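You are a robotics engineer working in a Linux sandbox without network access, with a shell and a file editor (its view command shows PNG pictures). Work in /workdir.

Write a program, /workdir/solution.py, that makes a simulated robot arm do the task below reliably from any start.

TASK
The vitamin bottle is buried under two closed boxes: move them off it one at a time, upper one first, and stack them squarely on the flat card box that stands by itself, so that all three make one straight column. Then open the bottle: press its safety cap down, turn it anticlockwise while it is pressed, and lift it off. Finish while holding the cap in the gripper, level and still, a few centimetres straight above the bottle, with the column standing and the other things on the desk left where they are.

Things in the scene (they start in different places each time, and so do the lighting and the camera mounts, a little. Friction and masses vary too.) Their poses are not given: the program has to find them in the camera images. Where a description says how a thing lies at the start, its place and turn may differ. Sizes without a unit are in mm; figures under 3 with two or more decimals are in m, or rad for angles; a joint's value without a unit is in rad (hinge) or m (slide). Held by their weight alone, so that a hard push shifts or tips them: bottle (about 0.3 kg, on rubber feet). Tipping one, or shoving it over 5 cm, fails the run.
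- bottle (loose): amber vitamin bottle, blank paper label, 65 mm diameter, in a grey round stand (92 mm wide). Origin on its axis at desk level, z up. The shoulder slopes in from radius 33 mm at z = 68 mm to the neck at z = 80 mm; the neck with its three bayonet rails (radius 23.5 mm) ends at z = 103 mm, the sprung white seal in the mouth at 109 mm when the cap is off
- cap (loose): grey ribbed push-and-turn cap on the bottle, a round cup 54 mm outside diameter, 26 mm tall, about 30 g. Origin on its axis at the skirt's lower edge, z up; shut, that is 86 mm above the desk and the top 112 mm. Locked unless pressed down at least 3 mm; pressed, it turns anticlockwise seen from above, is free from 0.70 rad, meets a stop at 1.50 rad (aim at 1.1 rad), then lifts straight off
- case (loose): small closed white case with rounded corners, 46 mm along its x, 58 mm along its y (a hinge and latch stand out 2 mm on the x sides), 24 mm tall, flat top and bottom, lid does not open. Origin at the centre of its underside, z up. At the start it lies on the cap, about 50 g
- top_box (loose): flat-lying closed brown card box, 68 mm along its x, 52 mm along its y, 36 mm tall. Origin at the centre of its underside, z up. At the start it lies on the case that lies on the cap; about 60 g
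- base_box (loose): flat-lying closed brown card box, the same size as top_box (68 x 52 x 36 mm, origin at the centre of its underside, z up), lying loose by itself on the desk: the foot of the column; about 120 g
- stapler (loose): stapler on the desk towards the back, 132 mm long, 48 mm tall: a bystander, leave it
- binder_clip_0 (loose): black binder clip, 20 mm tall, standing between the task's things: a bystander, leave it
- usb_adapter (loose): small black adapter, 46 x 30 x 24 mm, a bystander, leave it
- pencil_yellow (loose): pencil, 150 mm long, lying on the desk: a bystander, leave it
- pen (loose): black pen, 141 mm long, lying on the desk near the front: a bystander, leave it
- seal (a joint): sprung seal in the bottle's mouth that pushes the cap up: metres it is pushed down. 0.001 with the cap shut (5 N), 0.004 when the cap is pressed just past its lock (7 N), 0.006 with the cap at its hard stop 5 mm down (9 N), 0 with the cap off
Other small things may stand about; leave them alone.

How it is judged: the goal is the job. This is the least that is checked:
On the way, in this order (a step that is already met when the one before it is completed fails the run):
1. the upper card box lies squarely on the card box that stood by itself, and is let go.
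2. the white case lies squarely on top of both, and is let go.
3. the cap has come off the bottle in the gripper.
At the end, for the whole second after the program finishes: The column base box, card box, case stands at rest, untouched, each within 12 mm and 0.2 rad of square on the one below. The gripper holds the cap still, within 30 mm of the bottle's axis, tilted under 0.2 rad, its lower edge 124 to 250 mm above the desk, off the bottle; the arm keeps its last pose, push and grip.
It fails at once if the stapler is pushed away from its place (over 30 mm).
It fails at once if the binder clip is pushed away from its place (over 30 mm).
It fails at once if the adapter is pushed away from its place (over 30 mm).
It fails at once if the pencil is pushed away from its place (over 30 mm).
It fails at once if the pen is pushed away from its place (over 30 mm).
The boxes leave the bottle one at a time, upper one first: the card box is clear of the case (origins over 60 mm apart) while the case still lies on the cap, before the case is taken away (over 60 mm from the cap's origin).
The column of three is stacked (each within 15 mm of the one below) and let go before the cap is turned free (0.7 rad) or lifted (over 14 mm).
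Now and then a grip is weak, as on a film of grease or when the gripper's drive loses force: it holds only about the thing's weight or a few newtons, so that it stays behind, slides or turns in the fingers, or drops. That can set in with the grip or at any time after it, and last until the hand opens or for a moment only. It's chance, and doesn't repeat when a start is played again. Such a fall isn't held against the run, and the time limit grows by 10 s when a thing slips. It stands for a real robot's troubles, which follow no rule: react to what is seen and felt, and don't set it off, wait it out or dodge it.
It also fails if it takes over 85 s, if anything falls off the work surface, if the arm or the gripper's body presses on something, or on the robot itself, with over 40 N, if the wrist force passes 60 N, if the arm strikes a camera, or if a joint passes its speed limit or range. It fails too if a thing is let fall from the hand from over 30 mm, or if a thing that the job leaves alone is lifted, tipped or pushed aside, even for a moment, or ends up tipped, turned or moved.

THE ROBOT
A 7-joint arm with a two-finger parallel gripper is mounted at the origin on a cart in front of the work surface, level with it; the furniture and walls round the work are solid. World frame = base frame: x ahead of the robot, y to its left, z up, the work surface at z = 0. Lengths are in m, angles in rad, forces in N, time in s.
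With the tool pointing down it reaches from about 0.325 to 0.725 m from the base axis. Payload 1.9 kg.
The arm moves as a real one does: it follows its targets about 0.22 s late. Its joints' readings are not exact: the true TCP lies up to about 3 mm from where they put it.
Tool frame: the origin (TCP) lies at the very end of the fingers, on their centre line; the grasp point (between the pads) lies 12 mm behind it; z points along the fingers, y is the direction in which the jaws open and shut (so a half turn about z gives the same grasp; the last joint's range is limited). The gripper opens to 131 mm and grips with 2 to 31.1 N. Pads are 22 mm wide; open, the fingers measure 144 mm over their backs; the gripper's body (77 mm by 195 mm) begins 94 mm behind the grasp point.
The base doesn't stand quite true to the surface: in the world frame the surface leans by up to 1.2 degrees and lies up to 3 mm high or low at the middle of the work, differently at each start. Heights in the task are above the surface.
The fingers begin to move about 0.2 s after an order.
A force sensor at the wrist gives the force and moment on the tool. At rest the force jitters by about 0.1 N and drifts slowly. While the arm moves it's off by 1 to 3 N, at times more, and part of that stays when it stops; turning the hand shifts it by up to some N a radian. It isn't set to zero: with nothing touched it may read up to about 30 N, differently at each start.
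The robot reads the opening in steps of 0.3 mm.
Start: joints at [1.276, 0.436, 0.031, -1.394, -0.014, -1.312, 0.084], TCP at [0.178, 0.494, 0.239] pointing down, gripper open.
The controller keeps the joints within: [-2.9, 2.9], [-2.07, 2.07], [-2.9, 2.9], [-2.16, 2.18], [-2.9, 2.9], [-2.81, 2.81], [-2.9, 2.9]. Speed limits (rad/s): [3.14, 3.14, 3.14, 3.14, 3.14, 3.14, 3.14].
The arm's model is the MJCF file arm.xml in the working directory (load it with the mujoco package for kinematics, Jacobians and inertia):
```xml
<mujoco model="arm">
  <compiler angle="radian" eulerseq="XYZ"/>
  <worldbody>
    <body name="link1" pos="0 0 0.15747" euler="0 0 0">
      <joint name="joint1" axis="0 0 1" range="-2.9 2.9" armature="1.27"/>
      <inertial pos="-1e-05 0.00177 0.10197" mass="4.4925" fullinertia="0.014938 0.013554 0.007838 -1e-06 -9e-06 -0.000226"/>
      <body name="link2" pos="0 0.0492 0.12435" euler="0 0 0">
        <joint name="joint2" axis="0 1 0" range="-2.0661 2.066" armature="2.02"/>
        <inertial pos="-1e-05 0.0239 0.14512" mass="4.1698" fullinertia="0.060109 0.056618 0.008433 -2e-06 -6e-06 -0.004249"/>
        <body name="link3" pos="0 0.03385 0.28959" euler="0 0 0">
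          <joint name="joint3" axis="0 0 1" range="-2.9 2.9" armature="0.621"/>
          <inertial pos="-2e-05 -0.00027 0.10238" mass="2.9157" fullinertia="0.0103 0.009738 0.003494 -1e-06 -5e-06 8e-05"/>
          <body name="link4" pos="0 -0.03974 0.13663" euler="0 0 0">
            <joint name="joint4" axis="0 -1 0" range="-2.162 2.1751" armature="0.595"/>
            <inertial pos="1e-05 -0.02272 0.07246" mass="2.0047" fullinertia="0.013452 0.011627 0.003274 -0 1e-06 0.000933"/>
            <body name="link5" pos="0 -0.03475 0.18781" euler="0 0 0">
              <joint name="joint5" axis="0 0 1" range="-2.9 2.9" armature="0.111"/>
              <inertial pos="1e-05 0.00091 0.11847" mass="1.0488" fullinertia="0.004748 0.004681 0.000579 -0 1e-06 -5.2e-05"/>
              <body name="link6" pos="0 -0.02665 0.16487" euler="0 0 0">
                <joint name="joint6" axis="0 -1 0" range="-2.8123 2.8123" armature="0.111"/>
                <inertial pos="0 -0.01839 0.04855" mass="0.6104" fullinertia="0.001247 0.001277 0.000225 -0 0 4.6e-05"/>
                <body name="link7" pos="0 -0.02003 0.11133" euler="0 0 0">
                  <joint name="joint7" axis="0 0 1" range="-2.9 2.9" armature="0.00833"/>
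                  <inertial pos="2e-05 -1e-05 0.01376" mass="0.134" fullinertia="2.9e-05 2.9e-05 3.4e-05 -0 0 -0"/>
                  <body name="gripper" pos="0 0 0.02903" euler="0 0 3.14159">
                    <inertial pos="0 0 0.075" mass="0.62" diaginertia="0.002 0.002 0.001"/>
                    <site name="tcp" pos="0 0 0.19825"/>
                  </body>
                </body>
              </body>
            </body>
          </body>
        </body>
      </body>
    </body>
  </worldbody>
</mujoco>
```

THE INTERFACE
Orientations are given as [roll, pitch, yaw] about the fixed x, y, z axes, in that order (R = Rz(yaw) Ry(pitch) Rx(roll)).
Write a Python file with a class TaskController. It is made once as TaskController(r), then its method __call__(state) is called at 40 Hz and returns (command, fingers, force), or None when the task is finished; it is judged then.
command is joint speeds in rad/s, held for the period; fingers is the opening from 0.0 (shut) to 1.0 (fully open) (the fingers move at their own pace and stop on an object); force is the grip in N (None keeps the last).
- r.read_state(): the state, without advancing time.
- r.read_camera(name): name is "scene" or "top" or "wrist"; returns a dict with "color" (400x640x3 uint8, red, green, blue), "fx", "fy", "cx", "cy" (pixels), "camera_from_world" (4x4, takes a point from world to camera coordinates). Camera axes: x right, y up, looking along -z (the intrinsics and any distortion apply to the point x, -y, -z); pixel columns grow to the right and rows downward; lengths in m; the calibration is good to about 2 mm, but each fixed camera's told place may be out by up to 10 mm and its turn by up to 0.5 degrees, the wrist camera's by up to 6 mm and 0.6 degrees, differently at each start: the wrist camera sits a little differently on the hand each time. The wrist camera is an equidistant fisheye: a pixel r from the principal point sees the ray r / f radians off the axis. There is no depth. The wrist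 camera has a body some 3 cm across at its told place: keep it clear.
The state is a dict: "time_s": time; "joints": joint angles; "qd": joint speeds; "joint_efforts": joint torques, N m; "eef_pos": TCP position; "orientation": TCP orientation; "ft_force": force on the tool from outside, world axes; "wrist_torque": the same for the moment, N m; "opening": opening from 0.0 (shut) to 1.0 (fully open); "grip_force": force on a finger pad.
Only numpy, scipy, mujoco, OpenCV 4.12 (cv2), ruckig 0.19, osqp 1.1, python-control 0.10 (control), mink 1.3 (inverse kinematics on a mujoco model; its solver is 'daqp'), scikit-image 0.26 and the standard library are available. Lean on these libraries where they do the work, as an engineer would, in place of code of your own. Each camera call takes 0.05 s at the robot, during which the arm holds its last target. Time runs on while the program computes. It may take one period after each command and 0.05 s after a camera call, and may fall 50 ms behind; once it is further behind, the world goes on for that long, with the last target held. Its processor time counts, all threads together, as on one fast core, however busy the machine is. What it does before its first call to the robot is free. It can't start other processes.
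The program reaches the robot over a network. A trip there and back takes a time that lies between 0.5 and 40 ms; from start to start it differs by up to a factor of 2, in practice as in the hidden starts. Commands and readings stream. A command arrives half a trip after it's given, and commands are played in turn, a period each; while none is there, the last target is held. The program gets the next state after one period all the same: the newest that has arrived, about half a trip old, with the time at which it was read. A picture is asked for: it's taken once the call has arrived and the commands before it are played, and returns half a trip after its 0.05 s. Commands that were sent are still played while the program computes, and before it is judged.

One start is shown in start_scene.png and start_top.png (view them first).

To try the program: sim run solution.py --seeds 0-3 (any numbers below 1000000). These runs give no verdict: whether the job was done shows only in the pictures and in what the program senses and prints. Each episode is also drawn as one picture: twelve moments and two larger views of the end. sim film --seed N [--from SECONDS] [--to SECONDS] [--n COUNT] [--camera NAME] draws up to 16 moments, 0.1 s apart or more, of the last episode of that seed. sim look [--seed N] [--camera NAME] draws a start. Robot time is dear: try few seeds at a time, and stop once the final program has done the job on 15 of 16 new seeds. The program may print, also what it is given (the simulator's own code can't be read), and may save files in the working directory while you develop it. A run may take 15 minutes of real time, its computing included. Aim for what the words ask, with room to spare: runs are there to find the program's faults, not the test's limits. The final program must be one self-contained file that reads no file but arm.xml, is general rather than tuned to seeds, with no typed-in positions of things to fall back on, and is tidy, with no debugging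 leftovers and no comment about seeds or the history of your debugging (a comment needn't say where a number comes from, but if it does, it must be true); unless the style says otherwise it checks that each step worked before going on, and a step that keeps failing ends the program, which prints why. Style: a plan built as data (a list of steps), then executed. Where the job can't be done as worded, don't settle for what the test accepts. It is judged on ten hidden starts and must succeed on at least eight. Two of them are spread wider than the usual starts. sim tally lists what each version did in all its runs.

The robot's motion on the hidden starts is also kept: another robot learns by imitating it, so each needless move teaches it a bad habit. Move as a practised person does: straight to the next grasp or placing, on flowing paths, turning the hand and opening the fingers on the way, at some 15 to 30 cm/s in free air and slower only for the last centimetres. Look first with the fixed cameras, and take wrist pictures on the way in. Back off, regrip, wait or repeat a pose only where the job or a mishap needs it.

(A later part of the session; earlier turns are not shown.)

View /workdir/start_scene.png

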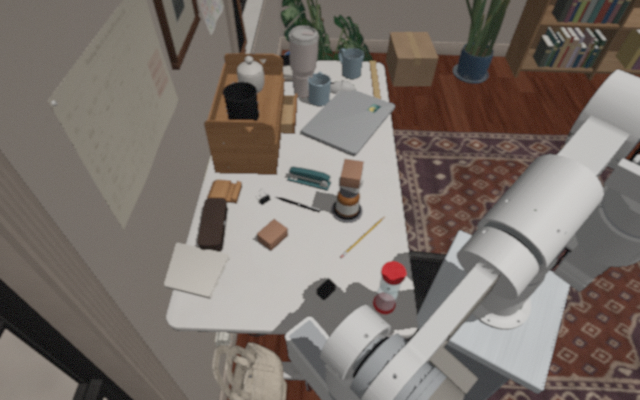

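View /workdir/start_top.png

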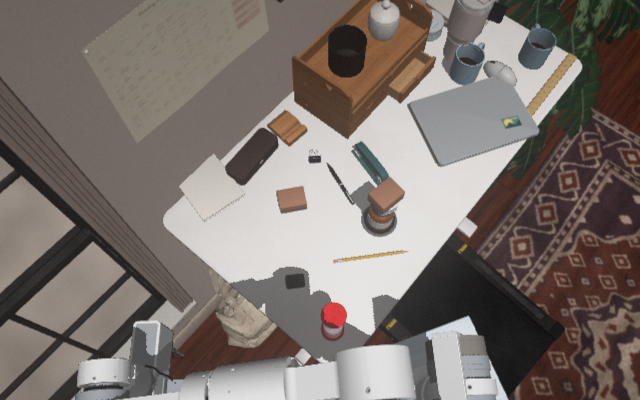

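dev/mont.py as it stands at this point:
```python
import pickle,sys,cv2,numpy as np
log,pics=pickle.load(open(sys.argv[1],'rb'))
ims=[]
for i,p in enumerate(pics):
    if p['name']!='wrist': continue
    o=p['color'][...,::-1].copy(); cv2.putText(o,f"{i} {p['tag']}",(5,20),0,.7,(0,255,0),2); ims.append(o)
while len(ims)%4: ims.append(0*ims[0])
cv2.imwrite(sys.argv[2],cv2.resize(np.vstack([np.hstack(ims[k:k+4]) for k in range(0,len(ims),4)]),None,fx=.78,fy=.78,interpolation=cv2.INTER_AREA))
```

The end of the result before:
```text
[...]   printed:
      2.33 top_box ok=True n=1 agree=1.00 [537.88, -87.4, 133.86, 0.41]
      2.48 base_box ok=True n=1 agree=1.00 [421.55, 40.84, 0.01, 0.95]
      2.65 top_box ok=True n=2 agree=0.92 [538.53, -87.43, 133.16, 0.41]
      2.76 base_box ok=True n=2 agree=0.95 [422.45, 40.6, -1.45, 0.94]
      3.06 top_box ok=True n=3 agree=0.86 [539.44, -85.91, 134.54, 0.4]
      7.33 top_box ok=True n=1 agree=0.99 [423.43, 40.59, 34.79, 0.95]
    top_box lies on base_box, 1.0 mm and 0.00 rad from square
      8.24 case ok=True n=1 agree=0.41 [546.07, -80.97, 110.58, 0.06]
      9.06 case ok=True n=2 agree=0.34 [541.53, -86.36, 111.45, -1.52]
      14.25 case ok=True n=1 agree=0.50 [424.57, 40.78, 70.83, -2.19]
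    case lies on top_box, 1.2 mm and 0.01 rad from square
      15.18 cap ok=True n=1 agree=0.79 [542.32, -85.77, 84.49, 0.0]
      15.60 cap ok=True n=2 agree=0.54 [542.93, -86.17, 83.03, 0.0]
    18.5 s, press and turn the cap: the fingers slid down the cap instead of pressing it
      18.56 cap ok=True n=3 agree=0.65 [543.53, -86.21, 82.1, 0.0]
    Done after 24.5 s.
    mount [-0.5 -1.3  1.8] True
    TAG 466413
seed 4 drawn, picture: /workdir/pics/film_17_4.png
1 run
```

```bash
cd /workdir; cat > dev/show.py <<'E'
exec(open('solution.py').read())
import pickle,sys
import matplotlib; matplotlib.use('Agg'); import matplotlib.pyplot as P
log,pics,meas,told,mount=pickle.load(open(f'data/r{sys.argv[1]}.pkl','rb'))
w=WristCamera(told); w.mount=mount; ims=[]
for i,p in enumerate(pics):
    if i<3: continue
    v=View(p,w if p['name']=='wrist' else None,p['state']['opening']*STROKE,p['load']); o=p['color'][...,::-1].copy()
    for k,name,l,wd,h,c,pose in meas:
        if k==i:
            for uv in v.project(apply(upright(pose),Shape(l,wd,h,c,None,0).outline[0]+(0,0,h))): cv2.circle(o,tuple(np.rint(uv).astype(int)),0,(0,255,0),-1)
    o=o[:340,70:570].copy(); cv2.putText(o,f"{i} {p['tag']}",(5,20),0,.7,(0,255,0),2); ims.append(o)
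while len(ims)%4: ims.append(0*ims[0])
cv2.imwrite('m.png',np.vstack([np.hstack(ims[k:k+4]) for k in range(0,len(ims),4)]))
g=lambda k:np.array([l[k] for l in log]); t=g('time_s'); e=g('eef_pos')
fig,a=P.subplots(7,1,figsize=(18,15),sharex=True)
a[0].plot(t,e[:,2]*1e3,t,g('pose')[:,2]*1e3); v=np.gradient(e,t,axis=0); a[1].plot(t,np.linalg.norm(v,axis=1),t,v[:,2]); a[2].plot(t,np.unwrap(g('orientation')[:,2]))
a[3].plot(t,g('ft_force')-g('ft_force')[0]); a[4].plot(t,g('wrist_torque')-g('wrist_torque')[0]); a[5].plot(t,g('opening')*131,t,g('grip_force')); a[6].plot(t,g('cpu')*1e3)
for x in a: x.grid()
if len(sys.argv)>2:
    lo,hi=map(float,sys.argv[2:4]); a[0].set_xlim(lo,hi); z=e[(t>lo)&(t<hi),2]*1e3; a[0].set_ylim(z.min()-5,z.min()+30)
P.tight_layout(); P.savefig('m2.png',dpi=90)
E
python dev/show.py 4
```

View /workdir/m.png

View /workdir/m2.png

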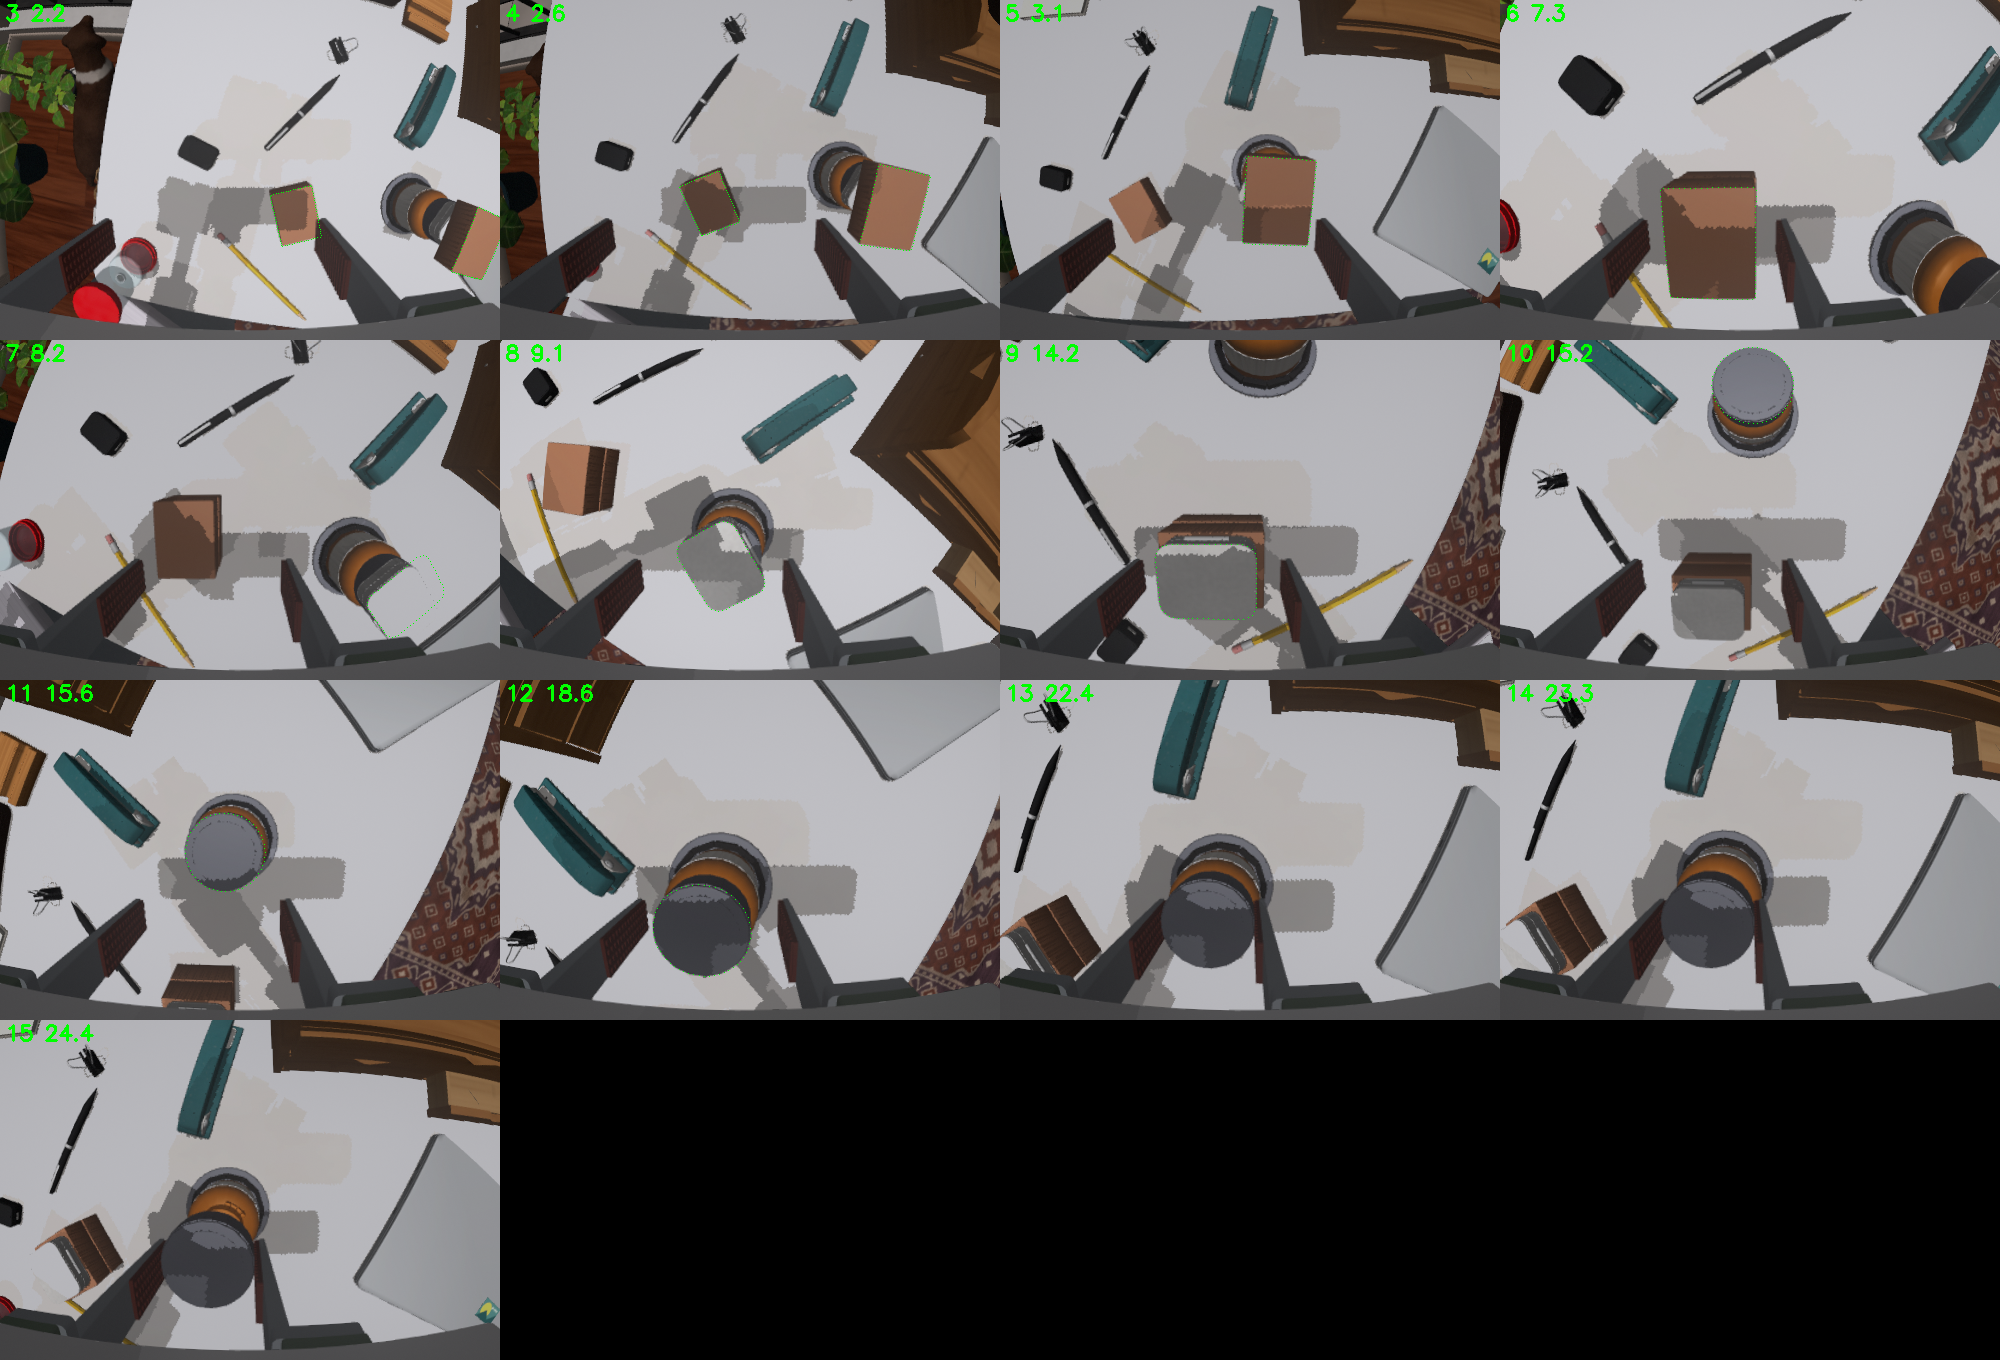

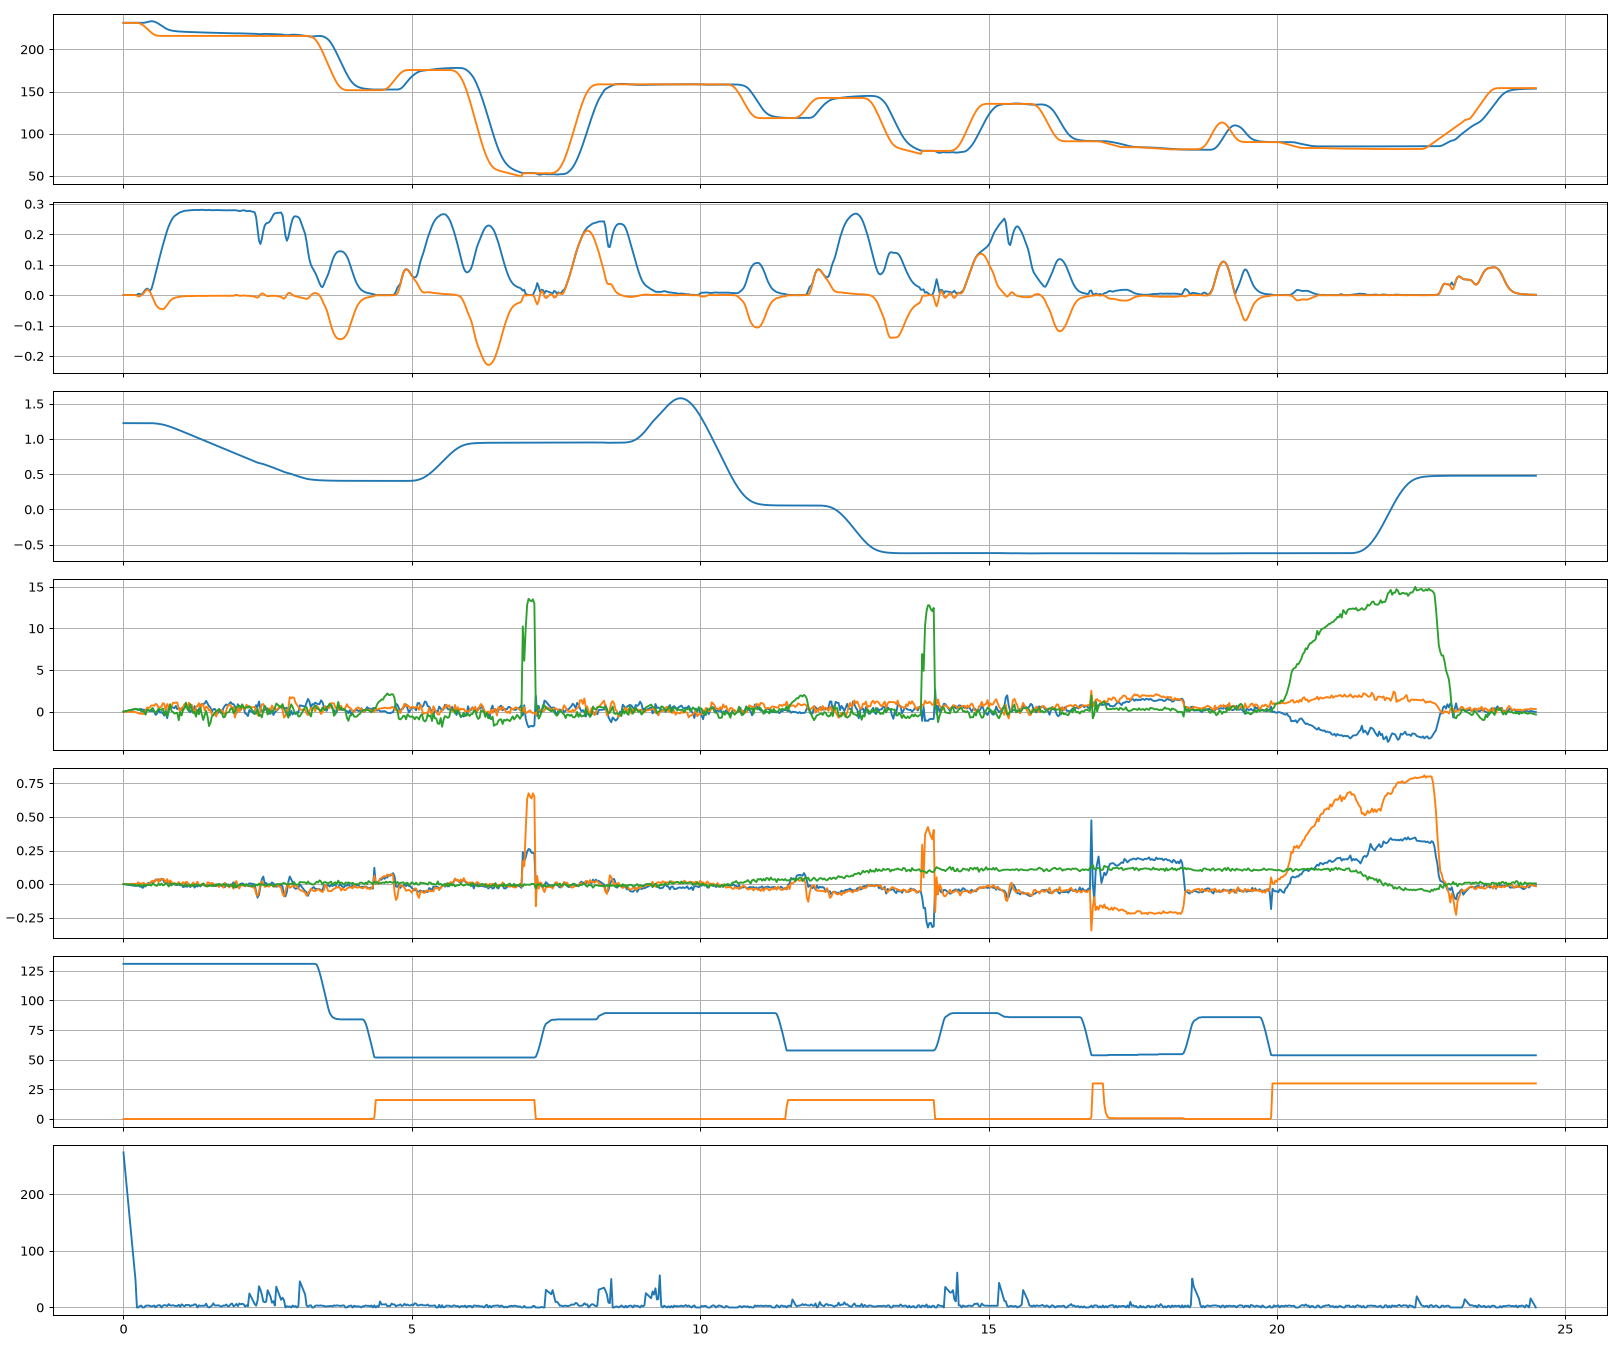

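```bash
cd /workdir; cat > dev/lib.py <<'E'
exec(open('solution.py').read())
import pickle,time,sys,glob,re
np.set_printoptions(precision=4,suppress=True,linewidth=170)
def run(g):
    try:
        while 1: next(g)
    except StopIteration as e: return e.value
def load(s,loads=True):
    log,pics,meas,told,mount=pickle.load(open(f'data/r{s}.pkl','rb')); w=WristCamera(told); w.mount=mount
    return [View(p,w if p['name']=='wrist' else None,p['state']['opening']*STROKE,p['load'] if loads else None) for p in pics],meas,pics,log
E
cat > dev/t5.py <<'E'
exec(open('dev/lib.py').read())
V,_,pics,_=load(4,False)
for i in range(10,16):
    h=V[i].hand[:3,3]; p0=[.5435,-.086,.083,0] if i<13 else np.r_[h[:2],h[2]-.007,0]
    print(i,h,*run(fit_pose(CAP,[V[i]],p0,(.005,.005,.005,.1),(5,3,2))))
V,_,pics,_=load(4)
for i in range(3,16): print('stand',i,*run(fit_pose(STAND,[V[i]],[.5435,-.086,0,0],(.005,.005,.01,.1),(5,3,2))))
cv2.imwrite('m.png',np.hstack([cv2.resize((255*(V[i].image[a:a+160,b:b+160,::-1]/255.)**.7).astype('u1'),None,fx=4,fy=4,interpolation=cv2.INTER_CUBIC) for i,a,b in((10,0,240),(12,145,200),(15,140,210))]))
E
python dev/t5.py
```

View /workdir/m.png

```text
10 [0.4581 0.0066 0.1342] [ 0.543  -0.0863  0.0824  0.    ] 0.7857142857142857
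11 [ 0.5186 -0.0595  0.1354] [ 0.5441 -0.0864  0.0848 -0.    ] 0.5535714285714286
12 [ 0.5422 -0.0881  0.0811] [ 0.5443 -0.0869  0.0833 -0.    ] 0.9464285714285714
13 [ 0.5446 -0.0865  0.0852] [ 0.5457 -0.0859  0.0787 -0.    ] 0.9111111111111111
14 [ 0.543  -0.0859  0.103 ] [ 0.5443 -0.0853  0.0967 -0.    ] 0.8695652173913043
15 [ 0.5434 -0.086   0.1535] [ 0.5446 -0.0854  0.1471 -0.    ] 0.9347826086956522
stand 3 [ 0.5405 -0.0885 -0.0014  0.    ] 0.46875
stand 4 [ 0.5414 -0.0876  0.0039 -0.    ] 0.3958333333333333
stand 5 [ 0.5419 -0.0856 -0.0015  0.    ] 0.5520833333333334
stand 6 [ 0.5418 -0.0901 -0.0042  0.    ] 0.65625
stand 7 [ 0.5418 -0.0887 -0.001   0.    ] 0.4895833333333333
stand 8 [ 0.5427 -0.0861 -0.0034  0.    ] 0.4791666666666667
stand 9 [ 0.5423 -0.0882 -0.0019  0.    ] 0.96
stand 10 [ 0.5412 -0.0861 -0.003   0.    ] 0.6770833333333334
stand 11 [ 0.5421 -0.0855 -0.003   0.    ] 0.6770833333333334
stand 12 [ 0.5425 -0.0864 -0.0036  0.    ] 0.4791666666666667
stand 13 [ 0.5426 -0.0868 -0.003   0.    ] 0.6382978723404256
stand 14 [ 0.5427 -0.0866 -0.003   0.    ] 0.68
stand 15 [ 0.5425 -0.0865 -0.003   0.    ] 0.7192982456140351
```

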